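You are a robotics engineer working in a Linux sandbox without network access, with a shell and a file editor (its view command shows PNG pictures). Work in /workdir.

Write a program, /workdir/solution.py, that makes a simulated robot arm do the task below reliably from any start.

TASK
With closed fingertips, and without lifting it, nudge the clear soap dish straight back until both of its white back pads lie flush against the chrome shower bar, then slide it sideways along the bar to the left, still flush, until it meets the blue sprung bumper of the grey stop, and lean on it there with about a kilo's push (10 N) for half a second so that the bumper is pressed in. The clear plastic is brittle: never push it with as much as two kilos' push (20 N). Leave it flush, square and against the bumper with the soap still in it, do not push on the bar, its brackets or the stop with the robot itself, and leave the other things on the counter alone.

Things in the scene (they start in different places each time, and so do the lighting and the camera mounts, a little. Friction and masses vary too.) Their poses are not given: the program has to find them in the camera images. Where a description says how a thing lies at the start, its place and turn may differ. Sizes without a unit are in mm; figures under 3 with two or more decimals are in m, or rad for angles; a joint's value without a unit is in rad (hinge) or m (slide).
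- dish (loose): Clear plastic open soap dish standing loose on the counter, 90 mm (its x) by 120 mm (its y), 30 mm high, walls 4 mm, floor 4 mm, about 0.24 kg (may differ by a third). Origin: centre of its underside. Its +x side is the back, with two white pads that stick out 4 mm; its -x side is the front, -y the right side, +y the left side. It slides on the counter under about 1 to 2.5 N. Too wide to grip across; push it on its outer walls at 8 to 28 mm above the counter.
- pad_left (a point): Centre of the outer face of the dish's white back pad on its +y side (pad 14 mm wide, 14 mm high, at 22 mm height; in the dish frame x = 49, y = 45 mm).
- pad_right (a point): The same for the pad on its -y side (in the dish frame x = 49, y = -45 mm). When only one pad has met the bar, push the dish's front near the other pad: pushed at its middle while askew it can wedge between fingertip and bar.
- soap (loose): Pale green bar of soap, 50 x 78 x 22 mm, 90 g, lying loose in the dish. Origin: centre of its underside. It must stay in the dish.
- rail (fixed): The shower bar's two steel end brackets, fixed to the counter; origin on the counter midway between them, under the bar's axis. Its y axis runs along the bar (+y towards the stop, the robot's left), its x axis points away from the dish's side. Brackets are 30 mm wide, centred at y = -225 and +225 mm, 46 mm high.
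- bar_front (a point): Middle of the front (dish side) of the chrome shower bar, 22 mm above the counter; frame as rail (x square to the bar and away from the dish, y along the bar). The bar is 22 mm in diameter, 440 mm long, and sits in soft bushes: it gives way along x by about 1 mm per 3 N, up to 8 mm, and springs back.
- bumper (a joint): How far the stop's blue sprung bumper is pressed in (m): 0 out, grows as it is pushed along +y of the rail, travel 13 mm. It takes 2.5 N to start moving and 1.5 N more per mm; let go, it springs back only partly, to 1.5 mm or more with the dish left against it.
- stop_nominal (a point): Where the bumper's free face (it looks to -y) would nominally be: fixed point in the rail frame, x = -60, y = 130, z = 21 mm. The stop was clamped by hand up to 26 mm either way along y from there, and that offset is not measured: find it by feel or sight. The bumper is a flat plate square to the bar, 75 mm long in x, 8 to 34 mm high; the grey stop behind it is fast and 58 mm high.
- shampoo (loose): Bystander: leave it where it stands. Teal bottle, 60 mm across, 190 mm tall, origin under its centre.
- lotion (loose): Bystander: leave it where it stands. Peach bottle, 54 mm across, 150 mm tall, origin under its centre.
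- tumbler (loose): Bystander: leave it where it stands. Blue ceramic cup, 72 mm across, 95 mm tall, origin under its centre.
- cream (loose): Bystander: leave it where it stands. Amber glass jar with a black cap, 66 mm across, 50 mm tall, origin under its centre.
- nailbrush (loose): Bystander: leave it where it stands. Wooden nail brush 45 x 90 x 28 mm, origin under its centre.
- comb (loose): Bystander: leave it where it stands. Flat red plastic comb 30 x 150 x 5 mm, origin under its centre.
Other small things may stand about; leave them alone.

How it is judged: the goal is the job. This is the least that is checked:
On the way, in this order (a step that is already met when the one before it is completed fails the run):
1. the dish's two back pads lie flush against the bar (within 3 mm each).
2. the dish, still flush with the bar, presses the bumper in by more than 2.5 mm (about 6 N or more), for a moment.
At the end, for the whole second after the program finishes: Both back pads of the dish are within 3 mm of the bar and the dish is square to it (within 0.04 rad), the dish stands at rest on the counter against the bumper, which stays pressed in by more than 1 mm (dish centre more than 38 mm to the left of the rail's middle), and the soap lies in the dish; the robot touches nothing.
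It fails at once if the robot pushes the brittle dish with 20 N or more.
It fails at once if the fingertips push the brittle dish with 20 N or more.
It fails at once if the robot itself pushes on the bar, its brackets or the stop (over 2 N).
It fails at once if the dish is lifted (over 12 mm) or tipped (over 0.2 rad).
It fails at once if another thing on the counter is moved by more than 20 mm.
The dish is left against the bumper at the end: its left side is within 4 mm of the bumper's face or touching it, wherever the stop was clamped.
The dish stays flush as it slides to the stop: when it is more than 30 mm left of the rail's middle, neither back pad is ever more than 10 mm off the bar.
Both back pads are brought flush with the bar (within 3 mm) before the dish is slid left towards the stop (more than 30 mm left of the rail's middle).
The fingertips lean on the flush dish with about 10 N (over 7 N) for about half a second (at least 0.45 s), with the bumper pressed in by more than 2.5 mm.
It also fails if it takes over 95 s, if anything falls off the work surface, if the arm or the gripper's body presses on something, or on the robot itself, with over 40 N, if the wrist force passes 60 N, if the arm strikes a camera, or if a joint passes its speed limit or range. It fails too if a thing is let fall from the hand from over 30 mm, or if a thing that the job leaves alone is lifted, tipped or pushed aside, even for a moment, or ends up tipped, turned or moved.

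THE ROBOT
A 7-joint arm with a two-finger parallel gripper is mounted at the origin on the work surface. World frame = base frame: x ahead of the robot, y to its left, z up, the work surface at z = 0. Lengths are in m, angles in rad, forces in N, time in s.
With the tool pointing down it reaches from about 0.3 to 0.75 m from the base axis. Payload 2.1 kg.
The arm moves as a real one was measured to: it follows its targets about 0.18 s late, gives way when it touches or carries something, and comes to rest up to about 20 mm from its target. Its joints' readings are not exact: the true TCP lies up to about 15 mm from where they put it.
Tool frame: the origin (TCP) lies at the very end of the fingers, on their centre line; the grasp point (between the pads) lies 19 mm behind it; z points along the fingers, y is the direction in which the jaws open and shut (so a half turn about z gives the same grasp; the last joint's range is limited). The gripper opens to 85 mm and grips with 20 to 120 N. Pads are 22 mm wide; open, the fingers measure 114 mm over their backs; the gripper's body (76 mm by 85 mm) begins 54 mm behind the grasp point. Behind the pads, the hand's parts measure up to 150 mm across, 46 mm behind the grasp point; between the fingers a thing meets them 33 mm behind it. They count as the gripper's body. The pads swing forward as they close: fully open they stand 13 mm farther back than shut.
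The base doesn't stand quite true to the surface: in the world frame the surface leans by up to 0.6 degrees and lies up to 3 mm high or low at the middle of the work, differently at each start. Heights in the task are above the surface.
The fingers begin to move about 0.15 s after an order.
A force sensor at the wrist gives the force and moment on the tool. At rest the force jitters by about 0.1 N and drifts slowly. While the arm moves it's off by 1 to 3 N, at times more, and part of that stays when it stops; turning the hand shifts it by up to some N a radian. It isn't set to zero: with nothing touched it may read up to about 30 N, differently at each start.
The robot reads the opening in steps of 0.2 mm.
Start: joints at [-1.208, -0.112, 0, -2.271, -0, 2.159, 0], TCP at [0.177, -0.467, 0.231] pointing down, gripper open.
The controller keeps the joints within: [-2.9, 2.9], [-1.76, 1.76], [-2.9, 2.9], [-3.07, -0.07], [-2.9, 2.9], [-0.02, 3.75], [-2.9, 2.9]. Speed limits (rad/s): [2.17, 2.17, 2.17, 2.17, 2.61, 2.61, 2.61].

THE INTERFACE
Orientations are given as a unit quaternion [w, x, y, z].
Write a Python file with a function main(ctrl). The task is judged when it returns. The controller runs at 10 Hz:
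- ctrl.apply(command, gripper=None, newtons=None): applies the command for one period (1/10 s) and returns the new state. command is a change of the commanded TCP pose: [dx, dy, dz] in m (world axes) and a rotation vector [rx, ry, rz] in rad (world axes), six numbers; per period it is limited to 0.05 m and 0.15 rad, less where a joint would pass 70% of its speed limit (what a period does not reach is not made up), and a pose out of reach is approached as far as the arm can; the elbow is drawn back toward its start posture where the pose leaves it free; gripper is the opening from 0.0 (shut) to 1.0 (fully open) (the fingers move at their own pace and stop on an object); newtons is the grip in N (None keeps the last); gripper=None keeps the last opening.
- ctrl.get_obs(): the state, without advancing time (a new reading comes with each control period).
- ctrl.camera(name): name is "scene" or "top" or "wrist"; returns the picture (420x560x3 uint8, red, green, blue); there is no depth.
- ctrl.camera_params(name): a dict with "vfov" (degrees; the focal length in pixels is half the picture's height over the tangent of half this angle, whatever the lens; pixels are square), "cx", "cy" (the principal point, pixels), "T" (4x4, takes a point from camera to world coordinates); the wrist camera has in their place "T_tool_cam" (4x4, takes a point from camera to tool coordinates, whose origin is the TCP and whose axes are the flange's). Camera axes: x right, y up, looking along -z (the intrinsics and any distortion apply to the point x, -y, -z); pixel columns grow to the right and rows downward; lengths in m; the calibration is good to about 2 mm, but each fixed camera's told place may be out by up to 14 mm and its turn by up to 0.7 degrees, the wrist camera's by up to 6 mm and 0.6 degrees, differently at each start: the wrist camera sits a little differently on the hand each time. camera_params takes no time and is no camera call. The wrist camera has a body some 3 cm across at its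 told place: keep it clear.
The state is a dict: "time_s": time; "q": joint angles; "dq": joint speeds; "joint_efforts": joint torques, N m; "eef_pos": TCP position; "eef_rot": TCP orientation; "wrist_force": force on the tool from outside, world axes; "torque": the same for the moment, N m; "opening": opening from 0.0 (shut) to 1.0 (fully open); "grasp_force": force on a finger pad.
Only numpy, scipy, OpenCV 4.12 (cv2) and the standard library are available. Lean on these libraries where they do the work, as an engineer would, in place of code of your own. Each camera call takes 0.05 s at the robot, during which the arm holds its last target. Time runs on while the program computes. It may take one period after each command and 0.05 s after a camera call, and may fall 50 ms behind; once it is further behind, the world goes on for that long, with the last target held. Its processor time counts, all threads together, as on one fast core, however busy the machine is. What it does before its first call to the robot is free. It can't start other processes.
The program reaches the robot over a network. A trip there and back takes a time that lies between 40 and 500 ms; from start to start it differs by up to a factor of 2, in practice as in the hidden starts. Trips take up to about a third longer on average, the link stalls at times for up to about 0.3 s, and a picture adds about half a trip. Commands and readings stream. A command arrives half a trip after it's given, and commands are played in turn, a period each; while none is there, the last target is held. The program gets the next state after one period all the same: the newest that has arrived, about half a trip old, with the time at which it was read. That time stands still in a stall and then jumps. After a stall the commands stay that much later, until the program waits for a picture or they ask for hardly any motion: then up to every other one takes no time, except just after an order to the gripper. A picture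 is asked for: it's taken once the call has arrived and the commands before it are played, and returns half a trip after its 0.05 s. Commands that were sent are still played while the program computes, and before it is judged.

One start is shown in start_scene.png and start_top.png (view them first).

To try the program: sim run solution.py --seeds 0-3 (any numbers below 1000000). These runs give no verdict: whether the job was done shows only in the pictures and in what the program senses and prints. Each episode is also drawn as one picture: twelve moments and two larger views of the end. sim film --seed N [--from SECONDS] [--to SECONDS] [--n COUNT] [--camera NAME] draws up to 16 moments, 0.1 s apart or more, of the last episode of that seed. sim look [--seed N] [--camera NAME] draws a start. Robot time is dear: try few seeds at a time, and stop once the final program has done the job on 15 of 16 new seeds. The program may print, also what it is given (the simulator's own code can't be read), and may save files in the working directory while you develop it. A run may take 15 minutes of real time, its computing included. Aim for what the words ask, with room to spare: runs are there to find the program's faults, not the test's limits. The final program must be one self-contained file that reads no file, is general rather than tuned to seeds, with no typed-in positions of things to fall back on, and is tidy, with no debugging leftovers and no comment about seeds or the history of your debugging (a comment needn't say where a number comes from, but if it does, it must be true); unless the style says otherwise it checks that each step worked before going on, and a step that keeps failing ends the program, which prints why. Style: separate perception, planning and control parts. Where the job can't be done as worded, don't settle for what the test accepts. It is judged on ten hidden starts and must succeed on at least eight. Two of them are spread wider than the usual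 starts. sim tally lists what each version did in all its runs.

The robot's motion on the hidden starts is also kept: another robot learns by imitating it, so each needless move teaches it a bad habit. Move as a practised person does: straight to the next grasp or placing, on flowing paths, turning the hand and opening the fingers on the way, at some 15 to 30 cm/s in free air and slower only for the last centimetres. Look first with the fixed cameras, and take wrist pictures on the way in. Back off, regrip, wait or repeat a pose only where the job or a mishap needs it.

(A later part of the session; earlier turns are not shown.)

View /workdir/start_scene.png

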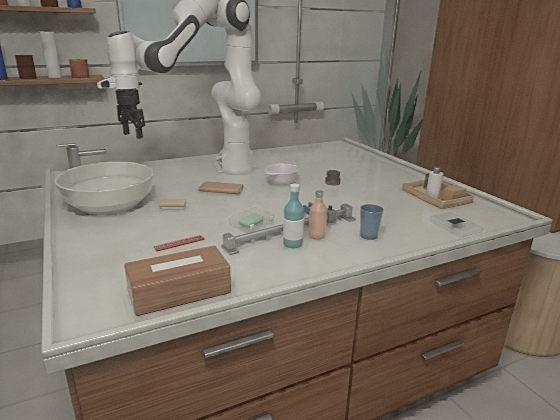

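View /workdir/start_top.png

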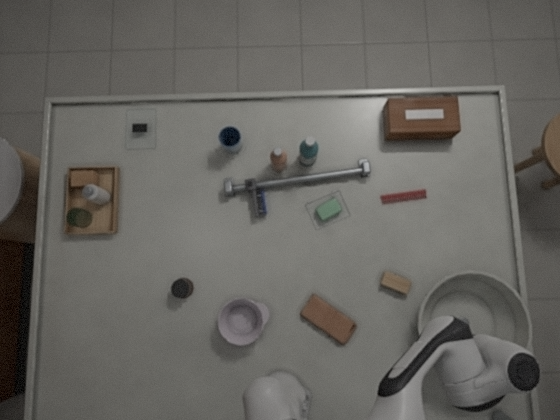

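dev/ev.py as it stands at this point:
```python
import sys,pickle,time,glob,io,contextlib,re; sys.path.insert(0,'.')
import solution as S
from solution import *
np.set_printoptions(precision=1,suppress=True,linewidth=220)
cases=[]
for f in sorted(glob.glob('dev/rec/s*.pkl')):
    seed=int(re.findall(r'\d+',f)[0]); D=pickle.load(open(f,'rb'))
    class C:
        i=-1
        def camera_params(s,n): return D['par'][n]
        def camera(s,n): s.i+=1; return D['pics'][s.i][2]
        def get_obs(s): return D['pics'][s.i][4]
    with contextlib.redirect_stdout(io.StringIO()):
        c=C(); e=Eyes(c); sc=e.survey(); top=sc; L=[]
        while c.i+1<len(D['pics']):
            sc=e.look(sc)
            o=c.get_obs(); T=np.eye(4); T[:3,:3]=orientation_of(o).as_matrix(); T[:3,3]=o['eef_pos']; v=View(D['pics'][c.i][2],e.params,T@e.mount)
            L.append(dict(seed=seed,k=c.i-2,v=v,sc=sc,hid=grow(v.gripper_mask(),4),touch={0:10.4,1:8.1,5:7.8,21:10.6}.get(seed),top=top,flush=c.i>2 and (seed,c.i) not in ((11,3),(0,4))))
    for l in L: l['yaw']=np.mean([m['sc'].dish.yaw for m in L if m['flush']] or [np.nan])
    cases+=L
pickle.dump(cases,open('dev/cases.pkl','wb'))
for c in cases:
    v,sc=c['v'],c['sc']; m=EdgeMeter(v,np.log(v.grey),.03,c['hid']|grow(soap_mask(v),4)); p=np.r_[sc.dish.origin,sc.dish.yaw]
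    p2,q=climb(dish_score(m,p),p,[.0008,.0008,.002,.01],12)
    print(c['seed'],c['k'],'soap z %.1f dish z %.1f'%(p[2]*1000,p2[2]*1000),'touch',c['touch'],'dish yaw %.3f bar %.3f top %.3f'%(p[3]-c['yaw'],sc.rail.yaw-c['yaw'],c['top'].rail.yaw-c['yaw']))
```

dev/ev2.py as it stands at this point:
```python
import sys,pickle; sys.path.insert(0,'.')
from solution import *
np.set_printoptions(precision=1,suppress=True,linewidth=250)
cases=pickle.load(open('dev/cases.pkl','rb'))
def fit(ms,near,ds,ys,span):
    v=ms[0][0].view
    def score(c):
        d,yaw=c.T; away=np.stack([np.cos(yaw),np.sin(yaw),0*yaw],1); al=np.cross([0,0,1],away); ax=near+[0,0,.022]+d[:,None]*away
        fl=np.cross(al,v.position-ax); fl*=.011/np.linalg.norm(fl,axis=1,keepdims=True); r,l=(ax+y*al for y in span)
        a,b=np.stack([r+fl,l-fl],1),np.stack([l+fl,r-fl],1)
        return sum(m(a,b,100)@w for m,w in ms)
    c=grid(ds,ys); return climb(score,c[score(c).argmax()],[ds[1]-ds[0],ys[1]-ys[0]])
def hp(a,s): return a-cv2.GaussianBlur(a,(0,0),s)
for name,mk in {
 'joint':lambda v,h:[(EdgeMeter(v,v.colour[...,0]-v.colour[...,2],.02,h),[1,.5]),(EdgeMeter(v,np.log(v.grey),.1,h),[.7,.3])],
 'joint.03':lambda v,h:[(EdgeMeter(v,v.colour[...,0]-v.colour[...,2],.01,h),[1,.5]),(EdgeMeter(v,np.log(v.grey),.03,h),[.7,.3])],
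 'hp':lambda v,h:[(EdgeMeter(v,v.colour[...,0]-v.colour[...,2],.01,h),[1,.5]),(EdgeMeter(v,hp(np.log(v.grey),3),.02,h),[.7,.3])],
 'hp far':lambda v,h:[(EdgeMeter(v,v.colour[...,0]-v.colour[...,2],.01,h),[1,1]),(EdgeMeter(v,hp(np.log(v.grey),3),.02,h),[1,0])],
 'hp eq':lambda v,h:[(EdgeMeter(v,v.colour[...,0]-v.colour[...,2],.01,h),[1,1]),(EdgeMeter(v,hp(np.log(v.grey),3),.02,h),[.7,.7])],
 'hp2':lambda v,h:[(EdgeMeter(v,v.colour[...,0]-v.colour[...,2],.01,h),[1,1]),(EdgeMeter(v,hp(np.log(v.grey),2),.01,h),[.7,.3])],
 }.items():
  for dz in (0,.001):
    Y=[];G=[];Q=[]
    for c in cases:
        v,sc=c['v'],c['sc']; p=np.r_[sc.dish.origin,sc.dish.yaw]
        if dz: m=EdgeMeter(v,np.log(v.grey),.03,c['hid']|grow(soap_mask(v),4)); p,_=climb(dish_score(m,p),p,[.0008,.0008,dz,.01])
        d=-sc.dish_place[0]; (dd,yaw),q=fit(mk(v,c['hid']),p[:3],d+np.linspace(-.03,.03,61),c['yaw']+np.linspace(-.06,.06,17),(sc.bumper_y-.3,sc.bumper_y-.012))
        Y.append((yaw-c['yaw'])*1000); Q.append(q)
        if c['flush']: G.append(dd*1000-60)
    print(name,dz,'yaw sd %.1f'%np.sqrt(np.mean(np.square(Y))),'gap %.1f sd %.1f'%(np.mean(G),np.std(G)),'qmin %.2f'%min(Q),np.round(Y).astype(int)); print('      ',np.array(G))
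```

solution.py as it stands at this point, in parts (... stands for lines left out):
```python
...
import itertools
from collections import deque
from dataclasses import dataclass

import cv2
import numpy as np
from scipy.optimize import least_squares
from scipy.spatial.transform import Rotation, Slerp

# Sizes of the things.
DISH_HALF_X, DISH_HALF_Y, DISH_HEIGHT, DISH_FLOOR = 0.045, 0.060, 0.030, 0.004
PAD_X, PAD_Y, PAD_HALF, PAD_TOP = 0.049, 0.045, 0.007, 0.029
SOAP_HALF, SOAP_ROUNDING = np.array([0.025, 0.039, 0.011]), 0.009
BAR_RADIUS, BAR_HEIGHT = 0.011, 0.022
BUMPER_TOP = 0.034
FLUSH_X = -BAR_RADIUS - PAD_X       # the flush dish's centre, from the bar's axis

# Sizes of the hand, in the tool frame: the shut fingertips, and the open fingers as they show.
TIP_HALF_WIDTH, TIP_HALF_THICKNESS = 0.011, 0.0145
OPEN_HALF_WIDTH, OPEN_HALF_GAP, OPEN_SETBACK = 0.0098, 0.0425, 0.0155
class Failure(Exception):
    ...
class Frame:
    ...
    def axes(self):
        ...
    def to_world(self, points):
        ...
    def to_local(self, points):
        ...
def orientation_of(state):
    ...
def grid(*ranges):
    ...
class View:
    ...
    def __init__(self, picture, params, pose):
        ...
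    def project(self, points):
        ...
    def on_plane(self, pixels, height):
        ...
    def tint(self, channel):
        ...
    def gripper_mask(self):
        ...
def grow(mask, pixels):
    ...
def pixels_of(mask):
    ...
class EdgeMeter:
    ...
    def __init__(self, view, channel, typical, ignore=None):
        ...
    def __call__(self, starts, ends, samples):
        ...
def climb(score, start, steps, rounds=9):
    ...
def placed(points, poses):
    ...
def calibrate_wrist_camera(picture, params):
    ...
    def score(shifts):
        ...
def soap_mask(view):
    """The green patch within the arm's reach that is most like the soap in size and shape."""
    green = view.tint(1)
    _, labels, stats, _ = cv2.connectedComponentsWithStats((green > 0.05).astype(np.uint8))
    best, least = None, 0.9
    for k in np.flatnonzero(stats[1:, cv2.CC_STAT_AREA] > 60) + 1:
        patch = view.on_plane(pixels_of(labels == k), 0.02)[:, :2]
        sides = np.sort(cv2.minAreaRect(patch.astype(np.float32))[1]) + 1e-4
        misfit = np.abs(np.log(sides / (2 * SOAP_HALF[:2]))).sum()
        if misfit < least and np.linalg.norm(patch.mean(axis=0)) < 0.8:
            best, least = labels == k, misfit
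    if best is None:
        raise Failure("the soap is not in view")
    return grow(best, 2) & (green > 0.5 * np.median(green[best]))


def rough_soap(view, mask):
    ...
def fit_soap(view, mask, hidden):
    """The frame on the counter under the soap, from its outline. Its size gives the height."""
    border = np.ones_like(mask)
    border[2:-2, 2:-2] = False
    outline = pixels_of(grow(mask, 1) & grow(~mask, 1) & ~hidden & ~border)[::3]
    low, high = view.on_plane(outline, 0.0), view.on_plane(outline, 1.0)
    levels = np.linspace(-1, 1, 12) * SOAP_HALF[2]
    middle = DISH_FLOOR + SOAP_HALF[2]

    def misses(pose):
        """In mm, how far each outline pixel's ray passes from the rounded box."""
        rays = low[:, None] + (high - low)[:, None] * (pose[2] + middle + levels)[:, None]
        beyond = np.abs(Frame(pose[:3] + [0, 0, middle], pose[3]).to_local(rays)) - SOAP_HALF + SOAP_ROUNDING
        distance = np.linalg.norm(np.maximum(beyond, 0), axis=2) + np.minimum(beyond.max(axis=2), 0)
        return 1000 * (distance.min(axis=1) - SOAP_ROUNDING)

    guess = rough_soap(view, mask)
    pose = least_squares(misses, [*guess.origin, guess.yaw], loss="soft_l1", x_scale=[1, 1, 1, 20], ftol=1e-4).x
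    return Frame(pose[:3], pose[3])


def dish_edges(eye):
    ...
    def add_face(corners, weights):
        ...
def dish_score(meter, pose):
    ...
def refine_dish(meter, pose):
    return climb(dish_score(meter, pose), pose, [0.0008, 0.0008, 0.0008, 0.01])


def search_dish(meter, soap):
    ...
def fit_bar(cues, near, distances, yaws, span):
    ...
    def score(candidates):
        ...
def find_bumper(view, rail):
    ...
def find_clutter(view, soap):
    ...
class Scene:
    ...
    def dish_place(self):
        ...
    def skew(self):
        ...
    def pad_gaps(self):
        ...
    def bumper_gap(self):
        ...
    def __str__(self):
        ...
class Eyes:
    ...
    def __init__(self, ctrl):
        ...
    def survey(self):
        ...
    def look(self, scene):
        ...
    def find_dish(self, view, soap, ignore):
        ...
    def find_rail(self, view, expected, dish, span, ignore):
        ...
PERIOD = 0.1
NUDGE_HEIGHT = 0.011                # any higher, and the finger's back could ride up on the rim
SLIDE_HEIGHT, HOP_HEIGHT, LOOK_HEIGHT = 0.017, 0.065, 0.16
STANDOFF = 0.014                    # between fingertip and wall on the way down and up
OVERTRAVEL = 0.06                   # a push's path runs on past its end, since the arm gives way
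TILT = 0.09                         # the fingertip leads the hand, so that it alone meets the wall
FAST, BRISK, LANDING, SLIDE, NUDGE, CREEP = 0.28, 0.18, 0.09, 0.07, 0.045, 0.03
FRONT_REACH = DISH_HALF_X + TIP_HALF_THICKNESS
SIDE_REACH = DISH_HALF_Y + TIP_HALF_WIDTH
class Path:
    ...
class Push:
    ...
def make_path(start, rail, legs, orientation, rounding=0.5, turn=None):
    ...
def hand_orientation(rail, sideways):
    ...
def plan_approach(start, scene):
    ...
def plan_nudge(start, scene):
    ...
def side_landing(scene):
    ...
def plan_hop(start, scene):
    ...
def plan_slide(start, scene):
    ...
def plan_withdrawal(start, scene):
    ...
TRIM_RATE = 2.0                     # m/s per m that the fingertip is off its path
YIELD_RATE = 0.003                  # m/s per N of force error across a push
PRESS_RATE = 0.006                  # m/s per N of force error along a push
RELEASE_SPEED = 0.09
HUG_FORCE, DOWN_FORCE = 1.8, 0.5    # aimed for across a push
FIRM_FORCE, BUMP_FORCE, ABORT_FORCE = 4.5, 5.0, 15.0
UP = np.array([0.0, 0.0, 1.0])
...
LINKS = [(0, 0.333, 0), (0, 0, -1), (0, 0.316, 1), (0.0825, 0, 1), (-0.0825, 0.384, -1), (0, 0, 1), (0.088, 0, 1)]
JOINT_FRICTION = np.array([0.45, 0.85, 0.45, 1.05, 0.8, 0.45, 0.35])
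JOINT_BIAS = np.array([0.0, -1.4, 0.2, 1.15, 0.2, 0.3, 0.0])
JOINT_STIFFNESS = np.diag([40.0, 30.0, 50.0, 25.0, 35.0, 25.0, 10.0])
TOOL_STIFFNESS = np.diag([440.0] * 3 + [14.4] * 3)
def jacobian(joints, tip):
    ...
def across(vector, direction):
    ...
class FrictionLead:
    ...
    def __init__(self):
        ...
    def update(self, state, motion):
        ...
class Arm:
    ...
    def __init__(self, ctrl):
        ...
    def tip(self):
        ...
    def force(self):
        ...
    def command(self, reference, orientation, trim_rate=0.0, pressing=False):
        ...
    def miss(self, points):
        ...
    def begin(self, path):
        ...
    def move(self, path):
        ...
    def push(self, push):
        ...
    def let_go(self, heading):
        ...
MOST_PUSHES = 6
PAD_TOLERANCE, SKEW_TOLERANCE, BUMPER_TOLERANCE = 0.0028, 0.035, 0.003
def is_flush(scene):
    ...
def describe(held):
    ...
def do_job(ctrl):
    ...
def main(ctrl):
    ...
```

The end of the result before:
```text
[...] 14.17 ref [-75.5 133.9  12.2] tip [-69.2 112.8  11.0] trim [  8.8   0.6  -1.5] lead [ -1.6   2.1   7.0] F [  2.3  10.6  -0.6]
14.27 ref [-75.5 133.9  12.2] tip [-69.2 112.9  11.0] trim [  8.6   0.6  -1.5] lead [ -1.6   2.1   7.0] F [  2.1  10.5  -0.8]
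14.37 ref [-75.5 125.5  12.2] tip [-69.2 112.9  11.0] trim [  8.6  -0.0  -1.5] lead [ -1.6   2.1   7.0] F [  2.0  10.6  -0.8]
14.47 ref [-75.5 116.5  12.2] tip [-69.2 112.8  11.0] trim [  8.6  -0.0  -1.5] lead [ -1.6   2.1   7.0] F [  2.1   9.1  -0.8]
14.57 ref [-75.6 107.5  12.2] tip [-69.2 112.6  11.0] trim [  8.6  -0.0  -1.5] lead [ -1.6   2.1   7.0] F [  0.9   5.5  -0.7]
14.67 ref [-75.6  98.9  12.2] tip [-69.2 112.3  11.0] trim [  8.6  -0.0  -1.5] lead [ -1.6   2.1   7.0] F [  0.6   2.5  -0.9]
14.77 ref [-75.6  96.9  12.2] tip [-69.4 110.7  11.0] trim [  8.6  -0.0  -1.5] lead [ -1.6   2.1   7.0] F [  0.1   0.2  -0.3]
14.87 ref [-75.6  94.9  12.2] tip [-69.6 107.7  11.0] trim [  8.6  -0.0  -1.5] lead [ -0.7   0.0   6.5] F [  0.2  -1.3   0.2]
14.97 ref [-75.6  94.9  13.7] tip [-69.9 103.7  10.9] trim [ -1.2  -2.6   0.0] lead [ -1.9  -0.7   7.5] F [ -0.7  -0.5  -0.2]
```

```bash
cd /workdir; python3 dev/replay.py 8 16 22 >/dev/null; python3 -c "
import cv2,numpy as np,pickle,sys
from solution import *
R=[]
for s in (8,16):
  D=pickle.load(open(f'dev/rec/s{s}.pkl','rb')); p=D['pics'][3]
  v=View(p[2],D['par']['wrist'],np.eye(4)); g=np.log(v.grey); h=g-cv2.GaussianBlur(g,(0,0),3)
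  R+=[np.clip(128+900*(v.colour[...,2]-v.colour[...,0]),0,255)[:300,300:500],np.clip(128+2500*cv2.Sobel(h,-1,1,0)/8,0,255)[:300,300:500]]
cv2.imwrite('m0.png',cv2.resize(np.hstack(R).astype(np.uint8),None,fx=2.3,fy=2.3))"
```

View /workdir/m.png

View /workdir/m0.png

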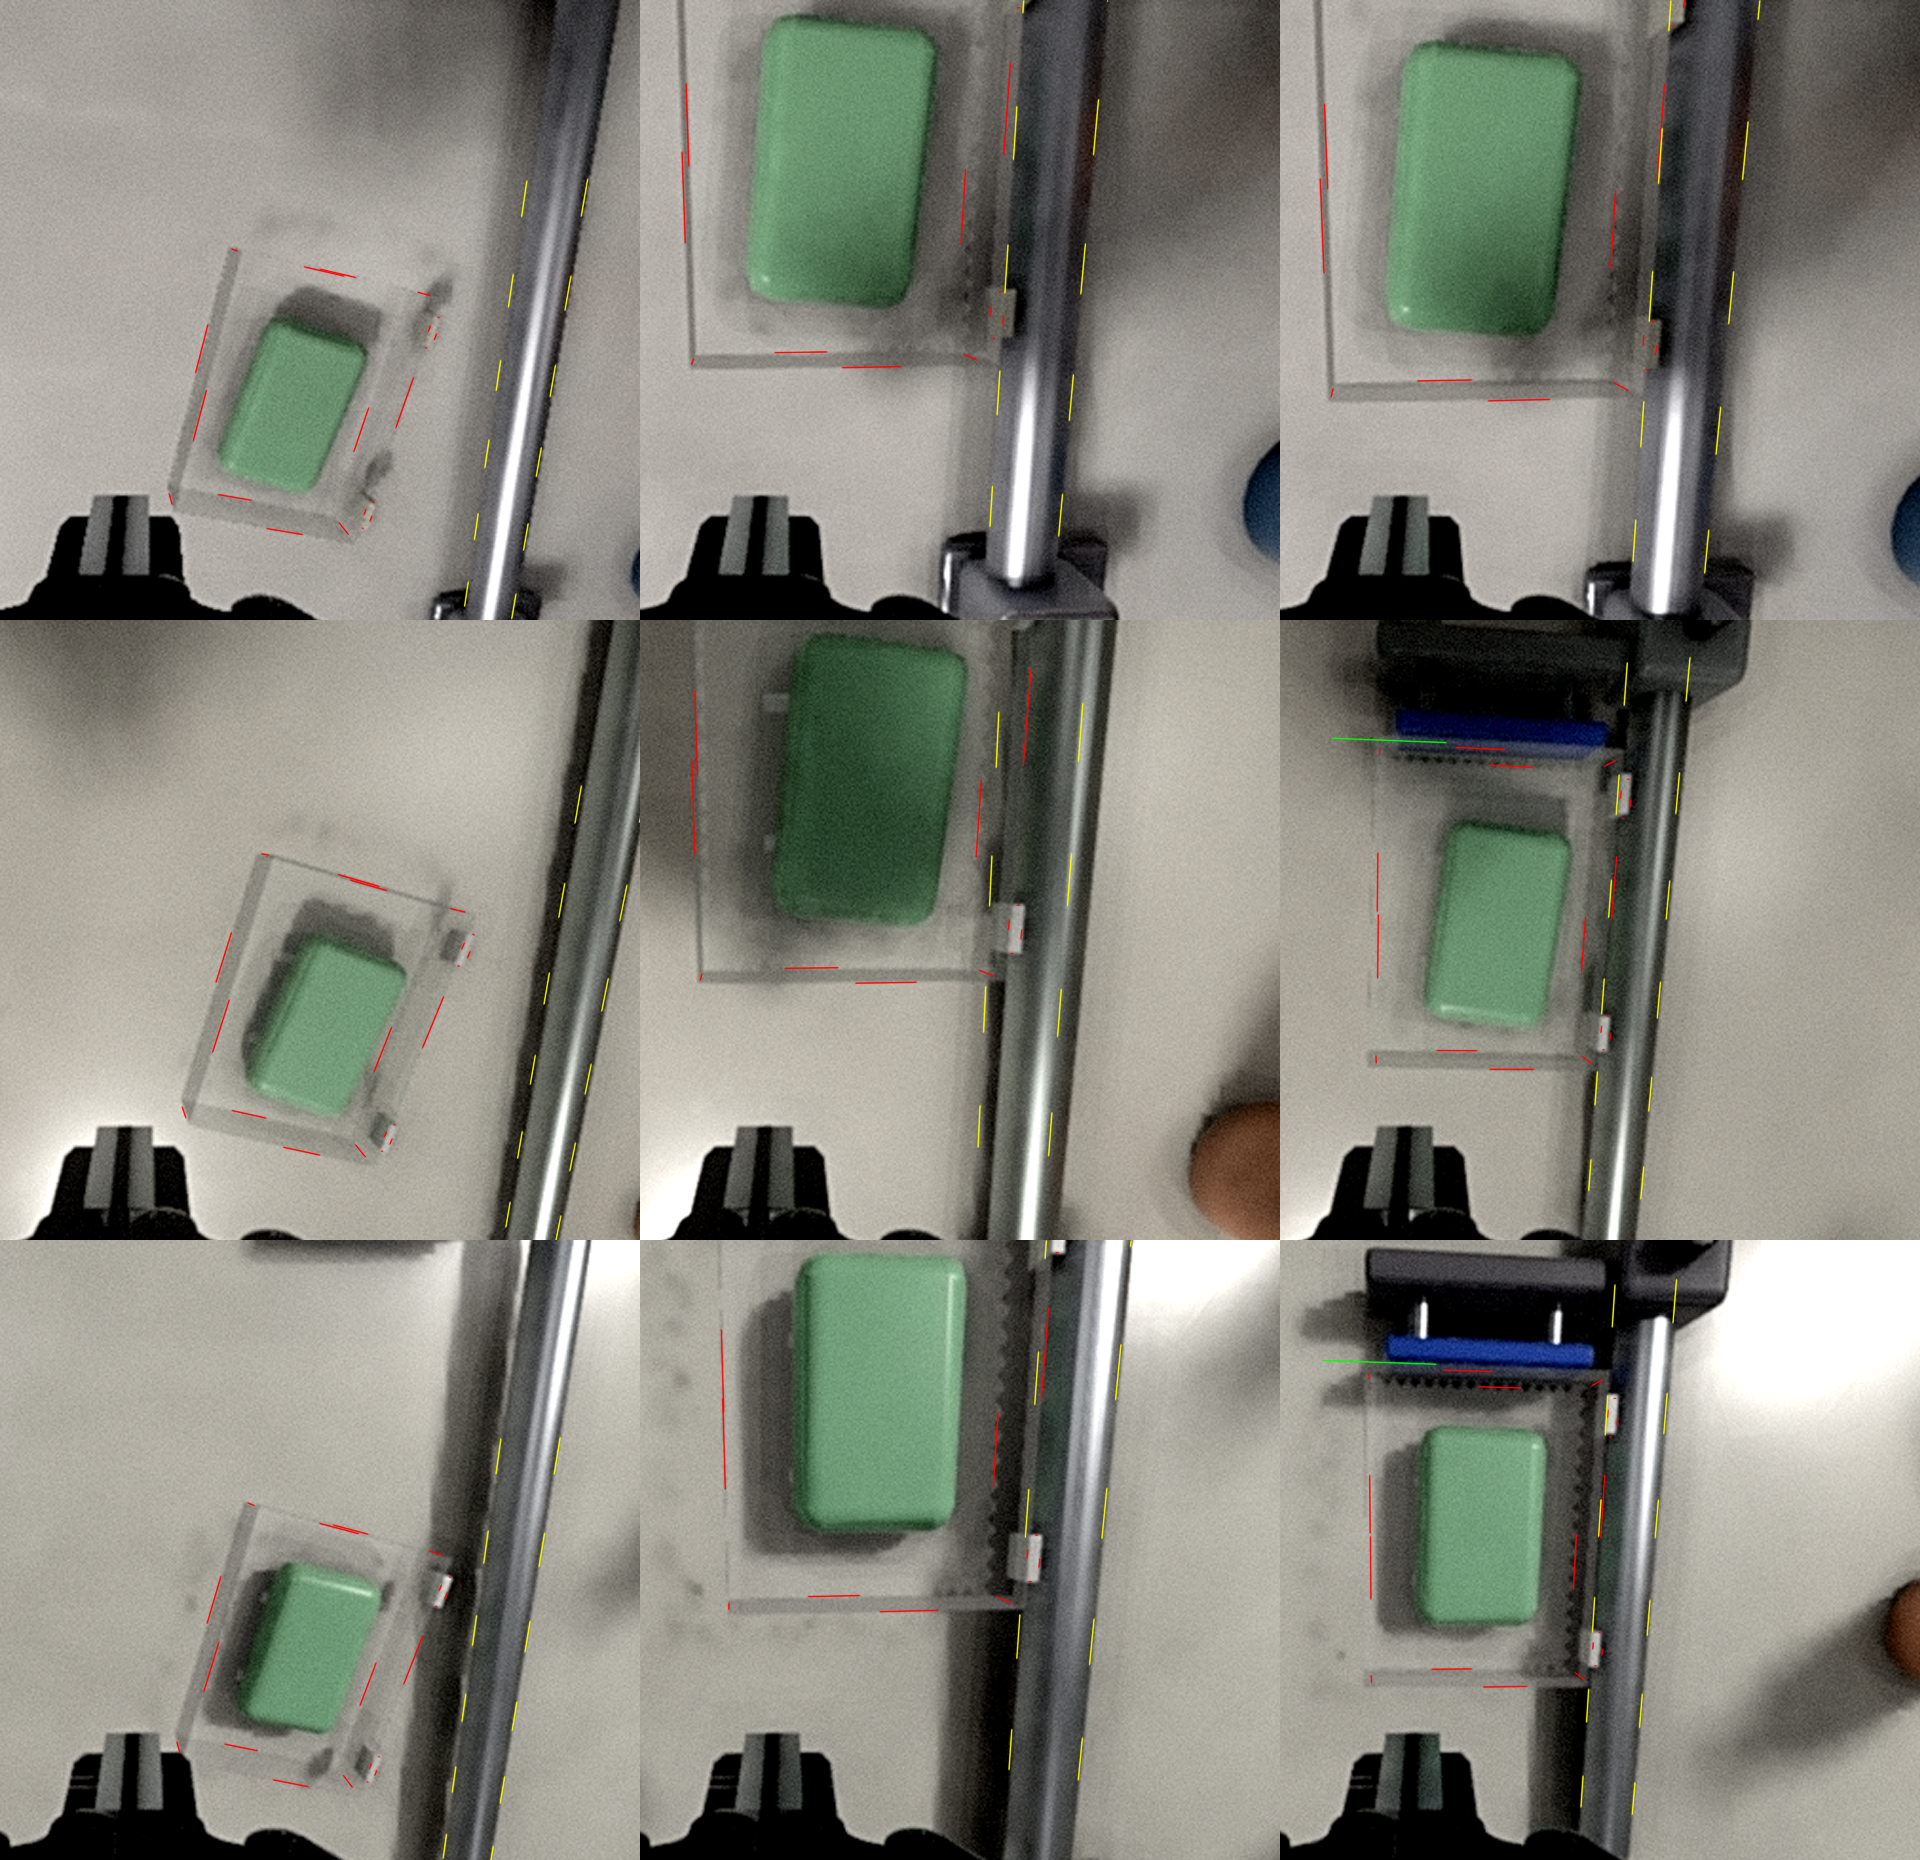

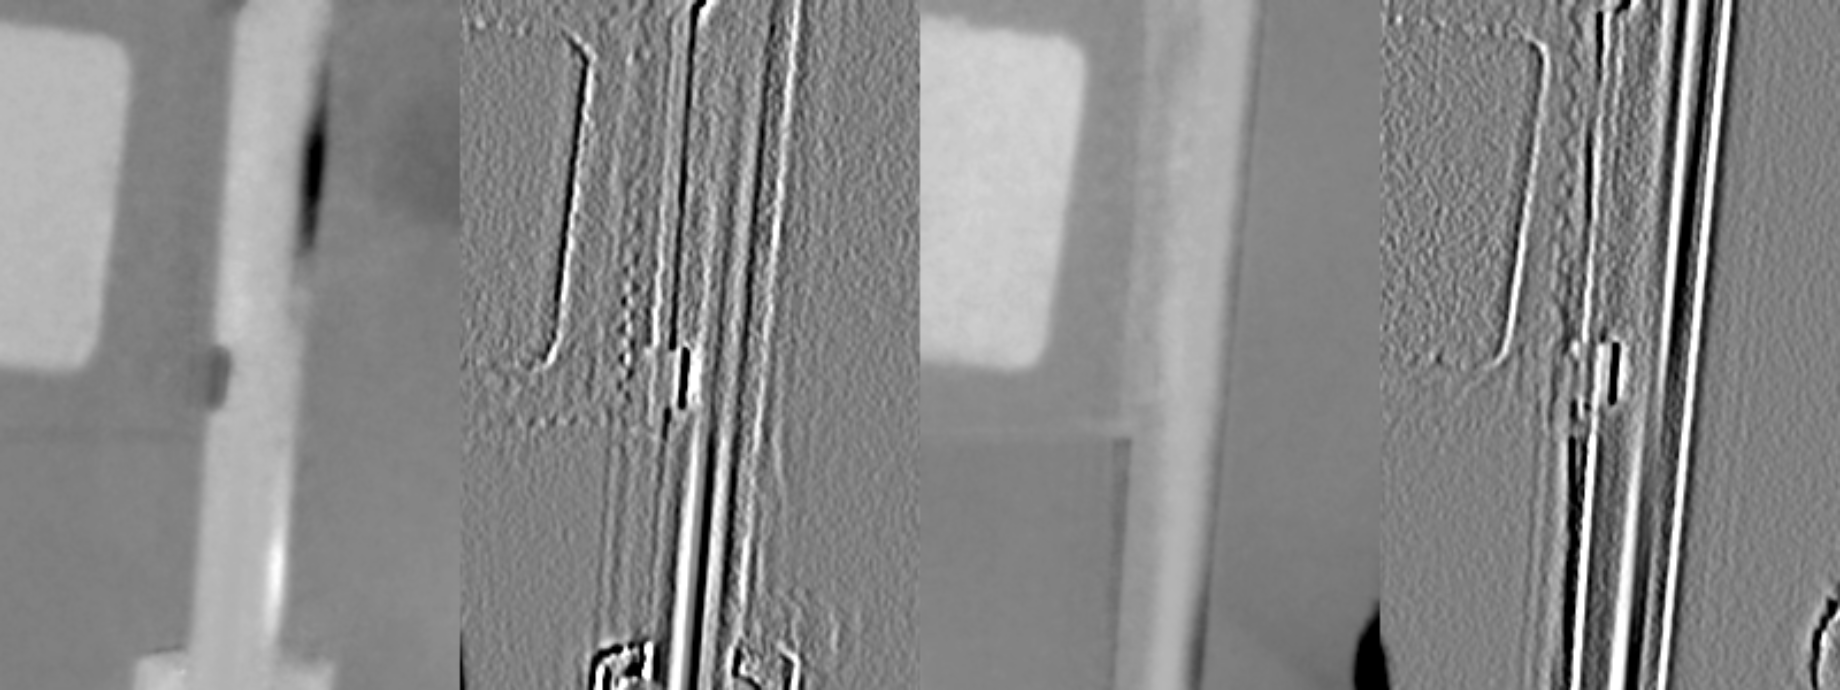

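```bash
cd /workdir; sed -i "s/flush=c.i>2 and (seed,c.i) not in ((11,3),(0,4))/flush=c.i>2 and (seed,c.i) not in ((0,4),)/" dev/ev.py; python3 dev/ev.py >/dev/null; cat > dev/ev3.py <<'E'
import sys,pickle; sys.path.insert(0,'.')
import solution as S
from solution import *
np.set_printoptions(precision=1,suppress=True,linewidth=250)
cases=pickle.load(open('dev/cases.pkl','rb'))
c=[c for c in cases if c['seed']==16 and c['k']==1][0]
cv2.imwrite('m0.png',np.hstack([c['hid']*255.,c['v'].grey]).astype(np.uint8))
def m1(v): return soap_mask(v)
def m2(v):
    m=soap_mask(v); g=(v.colour[...,1]-(v.colour[...,0]+v.colour[...,2])/2); return grow(m,3)&(g>.5*np.median(g[m]))
def m3(v):
    m=soap_mask(v); g=(v.colour[...,1]-(v.colour[...,0]+v.colour[...,2])/2)*v.grey
    core=(~grow(~m,2)).astype(np.float32); loc=cv2.GaussianBlur(g*core,(0,0),3)/(cv2.GaussianBlur(core,(0,0),3)+1e-9)
    return grow(m,3)&(g>.5*loc)
for name,f in (('cur',m1),('lin',m2),('unnorm',m3)):
  for r in (.008,.009,.010):
    S.SOAP_ROUNDING=r; Z={}
    for c in cases: Z.setdefault(c['seed'],[]).append(fit_soap(c['v'],f(c['v']),c['hid']).origin[2]*1000)
    z=np.array([[v[0],v[1],v[-1]] for v in Z.values()]); T={0:9.8,1:7.5,5:7.2,21:10.}
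    e=np.array([np.array(Z[s])[[0,1,-1]]-t for s,t in T.items()])
    print(name,r,'vs touch',e.mean(0),e.std(0),' 2-1: %.1f sd %.1f'%((z[:,1]-z[:,0]).mean(),(z[:,1]-z[:,0]).std()),' 3-1: %.1f sd %.1f'%((z[:,2]-z[:,0]).mean(),(z[:,2]-z[:,0]).std()),z[:,1]-z[:,0])
E
python3 dev/ev3.py
```

View /workdir/m0.png

```text
cur 0.008 vs touch [-3.2 -4.1 -2.3] [1.2 1.1 1.3]  2-1: -0.4 sd 1.3  3-1: 0.7 sd 2.1 [-0.3 -0.9 -1.7 -2.   0.9 -1.2 -0.   3.1 -1.3 -0.3 -0.6]
cur 0.009 vs touch [-0.6 -2.7 -0.6] [1.  1.1 1.3]  2-1: -1.7 sd 1.3  3-1: -0.3 sd 2.1 [-1.6 -2.4 -3.2 -3.2 -0.9 -1.9 -1.2  1.6 -2.4 -1.4 -1.6]
cur 0.01 vs touch [ 1.9 -1.2  1.3] [0.9 1.  1.5]  2-1: -2.9 sd 1.3  3-1: -1.3 sd 2.1 [-2.7 -3.8 -4.8 -4.3 -2.7 -2.8 -2.4  0.5 -3.1 -2.8 -2.9]
lin 0.008 vs touch [-3.9 -4.4 -2.5] [1.1 1.1 1. ]  2-1: -0.1 sd 1.2  3-1: 1.4 sd 1.9 [ 0.2 -0.5 -1.4 -1.5  0.7 -0.6  0.5  3.  -1.   0.  -0.1]
lin 0.009 vs touch [-1.3 -3.  -0.7] [1.  1.1 1. ]  2-1: -1.3 sd 1.1  3-1: 0.3 sd 1.9 [-1.  -2.1 -3.  -2.7 -1.1 -1.5 -0.8  1.6 -2.  -1.1 -1.1]
lin 0.01 vs touch [ 1.3 -1.4  1.2] [0.9 0.9 1.2]  2-1: -2.6 sd 1.2  3-1: -0.7 sd 2.0 [-2.1 -3.5 -4.5 -3.8 -2.9 -2.4 -2.   0.4 -2.8 -2.5 -2.4]
unnorm 0.008 vs touch [-4.5 -4.2 -3.7] [1.1 0.7 0.8]  2-1: 0.5 sd 0.9  3-1: 0.8 sd 1.6 [ 0.9 -0.2  0.1 -0.8  1.1 -0.2  0.2  2.8  0.6  0.7  0.6]
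unnorm 0.009 vs touch [-1.9 -2.8 -2. ] [1.1 0.7 0.8]  2-1: -0.7 sd 0.9  3-1: -0.2 sd 1.6 [-0.3 -1.8 -1.5 -2.  -0.7 -1.  -1.   1.3 -0.5 -0.4 -0.3]
unnorm 0.01 vs touch [ 0.7 -1.2 -0.1] [1.1 0.6 0.9]  2-1: -2.0 sd 0.9  3-1: -1.2 sd 1.7 [-1.3 -3.2 -3.1 -3.  -2.5 -1.9 -2.2  0.2 -1.3 -1.7 -1.6]
```

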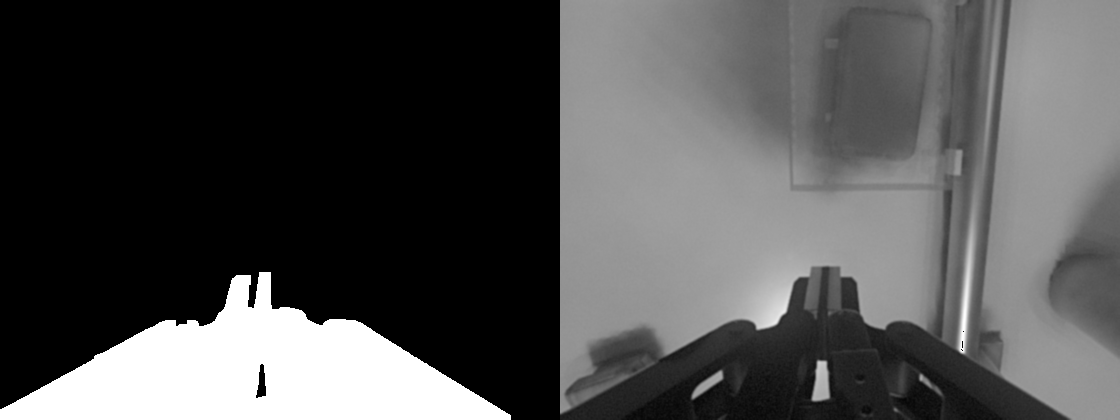

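```bash
cd /workdir; cat > dev/ev4.py <<'E'
import sys,pickle; sys.path.insert(0,'.')
from solution import *
np.set_printoptions(precision=2,suppress=True,linewidth=250)
cases=pickle.load(open('dev/cases.pkl','rb'))
c=[c for c in cases if c['seed']==16 and c['k']==1][0]; v=c['v']; sc=c['sc']; g=np.log(v.grey)
ms=[EdgeMeter(v,v.colour[...,0]-v.colour[...,2],.01,c['hid']),EdgeMeter(v,g-cv2.GaussianBlur(g,(0,0),3),.03,c['hid']),EdgeMeter(v,g,.1,c['hid'])]
print(sc.dish.yaw,sc.bumper_y)
for d in np.arange(.048,.066,.001):
    yaw=np.array([-.036]); away=np.stack([np.cos(yaw),np.sin(yaw),0*yaw],1); al=np.cross([0,0,1],away); ax=sc.dish.origin+[0,0,.022]+d*away
    fl=np.cross(al,v.position-ax); fl*=.011/np.linalg.norm(fl,axis=1,keepdims=True); r,l=(ax+y*al for y in (-.126,.164))
    a,b=np.stack([r+fl,l-fl],1),np.stack([l+fl,r-fl],1); print('%.3f'%d,*[m(a,b,80)[0] for m in ms],v.project(a)[0].ravel())
E
python3 dev/ev4.py
```

```text
-0.048970646689625474 0.17398921729211428
0.048 [-0.01 -0.02] [0.09 0.04] [0.13 0.07] [ 404.21  292.12  400.55 -316.54]
0.049 [ 0.01 -0.03] [-0.06  0.09] [0.03 0.1 ] [ 405.77  292.07  402.73 -316.18]
0.050 [ 0.02 -0.01] [-0.22  0.02] [-0.07  0.08] [ 407.32  292.02  404.91 -315.83]
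0.051 [0.02 0.  ] [ 0.01 -0.04] [0.01 0.06] [ 408.88  291.97  407.09 -315.48]
0.052 [0.04 0.03] [ 0.12 -0.11] [0.05 0.04] [ 410.43  291.92  409.26 -315.13]
0.053 [0.07 0.02] [ 0.07 -0.07] [-0.02  0.07] [ 411.99  291.87  411.43 -314.78]
0.054 [ 0.12 -0.01] [-0.12  0.11] [-0.16  0.13] [ 413.54  291.82  413.6  -314.43]
0.055 [0.17 0.01] [-0.16  0.17] [-0.19  0.13] [ 415.09  291.77  415.76 -314.09]
0.056 [0.22 0.06] [-0.25 -0.03] [-0.2   0.02] [ 416.64  291.72  417.92 -313.74]
0.057 [0.21 0.05] [-0.18  0.01] [-0.12  0.02] [ 418.19  291.67  420.08 -313.4 ]
0.058 [0.18 0.02] [-0.18  0.18] [0.   0.05] [ 419.74  291.62  422.23 -313.06]
0.059 [-0.02  0.08] [ 0.29 -0.12] [ 0.23 -0.1 ] [ 421.29  291.57  424.38 -312.72]
0.060 [-0.18  0.07] [ 0.36 -0.23] [ 0.29 -0.14] [ 422.84  291.52  426.53 -312.38]
0.061 [-0.03  0.02] [-0.05  0.  ] [ 0.16 -0.04] [ 424.38  291.47  428.68 -312.04]
0.062 [0.04 0.02] [-0.25  0.11] [-0.    0.05] [ 425.93  291.41  430.82 -311.7 ]
0.063 [0.02 0.05] [-0.17  0.08] [0.   0.07] [ 427.47  291.36  432.96 -311.37]
0.064 [0.   0.06] [-0.04  0.1 ] [0.02 0.09] [ 429.01  291.31  435.09 -311.03]
0.065 [0.   0.07] [-0.01  0.1 ] [0.02 0.09] [ 430.56  291.26  437.23 -310.7 ]
```

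```bash
cd /workdir; python3 - <<'E'
s=open('solution.py').read()
s=s.replace("np.array([0.025, 0.039, 0.011]), 0.009","np.array([0.025, 0.039, 0.011]), 0.008\nSOAP_MIDDLE = 0.011                 # how high above the counter its outline shows to be centred")
s=s.replace("DISH_HEIGHT, DISH_FLOOR = 0.045, 0.060, 0.030, 0.004","DISH_HEIGHT = 0.045, 0.060, 0.030")
s=s.replace("    middle = DISH_FLOOR + SOAP_HALF[2]\n","").replace("pose[2] + middle + levels","pose[2] + SOAP_MIDDLE + levels").replace("[0, 0, middle]","[0, 0, SOAP_MIDDLE]")
s=s.replace('''    return grow(best, 2) & (green > 0.5 * np.median(green[best]))
''','''
    # The outline runs where the green has fallen to half of what it is just inside.
    green = view.grey * (view.colour @ np.float32([-0.5, 1, -0.5]))
    core = (~grow(~best, 2)).astype(np.float32)
    inside = cv2.GaussianBlur(green * core, (0, 0), 3) / (cv2.GaussianBlur(core, (0, 0), 3) + 1e-9)
    return grow(best, 2) & (green > 0.5 * inside)
''')
s=s.replace("[0.0008, 0.0008, 0.0008, 0.01]","[0.0008, 0.0008, 0, 0.01]")
open('solution.py','w').write(s)
E
python3 dev/ev.py | cut -c1-60 | paste - - -; cat > dev/ev2.py <<'E'
import sys,pickle; sys.path.insert(0,'.')
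from solution import *
np.set_printoptions(precision=1,suppress=True,linewidth=250)
cases=pickle.load(open('dev/cases.pkl','rb'))
def fit(ms,near,ds,ys,span):
    v=ms[0][0].view
    def score(c):
        d,yaw=c.T; away=np.stack([np.cos(yaw),np.sin(yaw),0*yaw],1); al=np.cross([0,0,1],away); ax=near+[0,0,.022]+d[:,None]*away
        fl=np.cross(al,v.position-ax); fl*=.011/np.linalg.norm(fl,axis=1,keepdims=True); r,l=(ax+y*al for y in span)
        a,b=np.stack([r+fl,l-fl],1),np.stack([l+fl,r-fl],1)
        return sum(m(a,b,80)@w for m,w in ms)
    c=grid(ds,ys); s=score(c); b,q=climb(score,c[s.argmax()],[ds[1]-ds[0],ys[1]-ys[0]])
    return b,q,s[abs(c[:,0]-b[0])>.005].max()/q
def hp(a,s): return a-cv2.GaussianBlur(a,(0,0),s)
def red(v,s):
    r=cv2.GaussianBlur(v.colour*v.grey[...,None],(0,0),s); return (r[...,0]-r[...,2])/r.mean(2)
for name,mk in {
 'a':lambda v,h:[(EdgeMeter(v,red(v,2),.01,h),[1,1]),(EdgeMeter(v,np.log(v.grey),.1,h),[1,.3])],
 'b':lambda v,h:[(EdgeMeter(v,red(v,2),.01,h),[1,1]),(EdgeMeter(v,np.log(v.grey),.05,h),[1,0])],
 'c':lambda v,h:[(EdgeMeter(v,red(v,2),.01,h),[1,1]),(EdgeMeter(v,hp(np.log(v.grey),3),.03,h),[.7,0])],
 'd':lambda v,h:[(EdgeMeter(v,red(v,3),.005,h),[1,1]),(EdgeMeter(v,hp(np.log(v.grey),4),.04,h),[1,0])],
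 'e':lambda v,h:[(EdgeMeter(v,red(v,3),.005,h),[1,1]),(EdgeMeter(v,hp(np.log(v.grey),6),.05,h),[1,.2])],
 'f':lambda v,h:[(EdgeMeter(v,red(v,3),.005,h),[1,1])],
 }.items():
    Y=[];G=[];Q=[];M=[]
    for c in cases:
        v,sc=c['v'],c['sc']; p=np.r_[sc.dish.origin,sc.dish.yaw]
        d=-sc.dish_place[0]; (dd,yaw),q,m=fit(mk(v,c['hid']),p[:3],d+np.linspace(-.035,.035,71),c['yaw']+np.linspace(-.07,.07,19),(sc.bumper_y-.3,sc.bumper_y-.012))
        Y.append((yaw-c['yaw'])*1000); Q.append(q); M.append(m)
        if c['flush']: G.append(dd*1000-60)
    print(name,'yaw sd %.1f'%np.sqrt(np.mean(np.square(Y))),'gap %.1f sd %.1f'%(np.mean(G),np.std(G)),'qmin %.2f'%min(Q),'rival',np.sort(M)[-3:]*100,'\n   ',np.round(Y).astype(int)); print('      ',np.array(G))
E
python3 dev/ev2.py
```

```text
0 0 soap z 8.4 dish z 10.8 touch 10.4 dish yaw 0.026 bar 0.0	0 1 soap z 9.3 dish z 8.5 touch 10.4 dish yaw 0.000 bar -0.0	0 2 soap z 10.4 dish z 7.1 touch 10.4 dish yaw -0.007 bar -0
1 0 soap z 8.4 dish z 9.1 touch 8.1 dish yaw 0.032 bar 0.009	1 1 soap z 7.8 dish z 6.5 touch 8.1 dish yaw -0.001 bar 0.00	1 2 soap z 7.7 dish z 2.8 touch 8.1 dish yaw 0.001 bar 0.005
11 0 soap z 5.2 dish z 7.9 touch None dish yaw 0.276 bar 0.0	11 1 soap z 4.0 dish z 3.3 touch None dish yaw 0.002 bar 0.0	11 2 soap z 3.3 dish z 1.3 touch None dish yaw -0.002 bar 0.
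16 0 soap z 12.0 dish z 12.9 touch None dish yaw -0.279 bar 	16 1 soap z 11.2 dish z 10.9 touch None dish yaw -0.007 bar 	16 2 soap z 11.1 dish z 5.6 touch None dish yaw 0.007 bar 0.
17 0 soap z 6.2 dish z 8.8 touch None dish yaw 0.151 bar 0.0	17 1 soap z 6.8 dish z 6.5 touch None dish yaw -0.001 bar 0.	17 2 soap z 8.0 dish z 11.1 touch None dish yaw 0.001 bar 0.
21 0 soap z 12.0 dish z 13.7 touch 10.6 dish yaw 0.264 bar -	21 1 soap z 11.2 dish z 9.8 touch 10.6 dish yaw -0.005 bar 0	21 2 soap z 10.3 dish z 5.2 touch 10.6 dish yaw 0.005 bar -0
22 0 soap z 6.5 dish z 9.3 touch None dish yaw -0.270 bar 0.	22 1 soap z 6.2 dish z 6.1 touch None dish yaw -0.004 bar 0.	22 2 soap z 6.8 dish z -0.3 touch None dish yaw 0.004 bar 0.
27 0 soap z 6.9 dish z 9.7 touch None dish yaw -0.117 bar 0.	27 1 soap z 9.3 dish z 9.2 touch None dish yaw -0.001 bar 0.	27 2 soap z 10.9 dish z 12.2 touch None dish yaw 0.001 bar 0
5 0 soap z 6.8 dish z 7.9 touch 7.8 dish yaw -0.276 bar -0.0	5 1 soap z 6.9 dish z 7.0 touch 7.8 dish yaw -0.002 bar -0.0	5 2 soap z 9.4 dish z 6.2 touch 7.8 dish yaw 0.002 bar -0.00
8 0 soap z 6.7 dish z 8.4 touch None dish yaw -0.230 bar 0.0	8 1 soap z 7.0 dish z 5.9 touch None dish yaw -0.003 bar 0.0	8 2 soap z 7.2 dish z 5.2 touch None dish yaw 0.000 bar 0.01
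8 3 soap z 7.2 dish z 4.4 touch None dish yaw 0.003 bar 0.00	9 0 soap z 7.6 dish z 8.6 touch None dish yaw -0.281 bar 0.0	9 1 soap z 8.0 dish z 6.3 touch None dish yaw 0.001 bar 0.00
9 2 soap z 8.3 dish z 9.4 touch None dish yaw -0.001 bar 0.0		
a yaw sd 8.4 gap -0.4 sd 0.6 qmin 0.17 rival [67.4 70.9 74.1] 
    [  5   4  -4  10   7  -3  16  13   9  13  10   0  15   4   7  -2  -4 -13   4   0  -4  10  11   6  -1 -10  -4  17  11   5   5  10   3   1]
       [-0.3 -0.6  0.4  0.3  1.  -1.9 -1.  -0.7 -0.5 -0.9 -0.  -0.3 -0.9 -0.7  0.1  0.1 -0.3  0.   0.2  0.2 -1.  -1. ]
b yaw sd 8.3 gap -0.3 sd 0.6 qmin 0.17 rival [72.1 79.8 80.1] 
    [  4   6  -6   9   7  -2  16  12  12  11  12   4   9   5   5  -3  -5 -13   2   0  -5  10  11   4  -2  -7  -5  15  13   7   5  10   8   2]
       [-0.5 -0.7  0.3  0.2  1.4 -1.8 -1.1 -0.7 -0.3 -1.   0.1 -0.4 -0.8 -0.7  0.2 -0.1 -0.4 -0.2  0.1  0.3 -0.7 -0.8]
c yaw sd 8.2 gap -0.5 sd 0.6 qmin 0.17 rival [66.1 70.5 72.7] 
    [  4   6  -4  10   8   3  14  13   6  11  11   6   9   5   4  -2  -4 -12   2   0  -5  10   9   4  -2  -7  -5  15  13  13  -4  10   9   1]
       [-0.6 -0.8 -0.3  0.2  1.2 -1.7 -1.3 -0.7 -0.3 -1.1 -0.2 -0.4 -0.9 -0.7  0.1 -0.  -0.4 -0.2 -0.2  0.2 -0.8 -0.8]
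d yaw sd 8.2 gap -0.4 sd 0.6 qmin 0.22 rival [62.4 63.9 65.6] 
    [ 5  7 -3  9  7  2 15 12  2 11 10  7 10  5  6 -2 -4 -9  2  1 -4 10 10  4 -5 -8 -3 16 14 13 -2 10  8  1]
       [-0.6 -0.7 -0.2  0.1  1.1 -1.6 -1.  -0.7 -0.5 -1.  -0.2 -0.4 -0.7 -0.7  0.3 -0.  -0.4 -0.4 -0.2  0.3 -0.9 -0.9]
e yaw sd 8.0 gap -0.4 sd 0.6 qmin 0.24 rival [60.6 62.4 65.5] 
    [  5   5  -3  10   8  -1  15  12   5  13  10   2  10   5   8  -1  -5 -10   3  -1  -4  11   9   6  -5 -10  -3  16  13   8   2  10   4   1]
       [-0.4 -0.7  0.2  0.1  0.9 -1.7 -0.9 -0.6 -0.6 -0.9 -0.1 -0.2 -0.8 -0.6  0.1  0.  -0.4 -0.2  0.   0.1 -1.  -1.1]
f yaw sd 17.9 gap -1.5 sd 1.5 qmin 0.15 rival [84.9 91.  92.4] 
    [ -8  13 -28  10  28  -4   6 -47 -13   7  19  18   5 -10  38 -12   2 -14  -3  -4 -10   8 -16   3 -12 -22 -20  14  30  31 -16   7  -3 -15]
       [-2.2 -2.7  0.6 -2.2  1.  -4.2 -3.6 -1.1 -2.8 -3.7 -0.9 -0.7 -1.1 -0.5  0.4 -1.1 -0.5 -2.9 -2.8  0.8 -1.3 -0.8]
```

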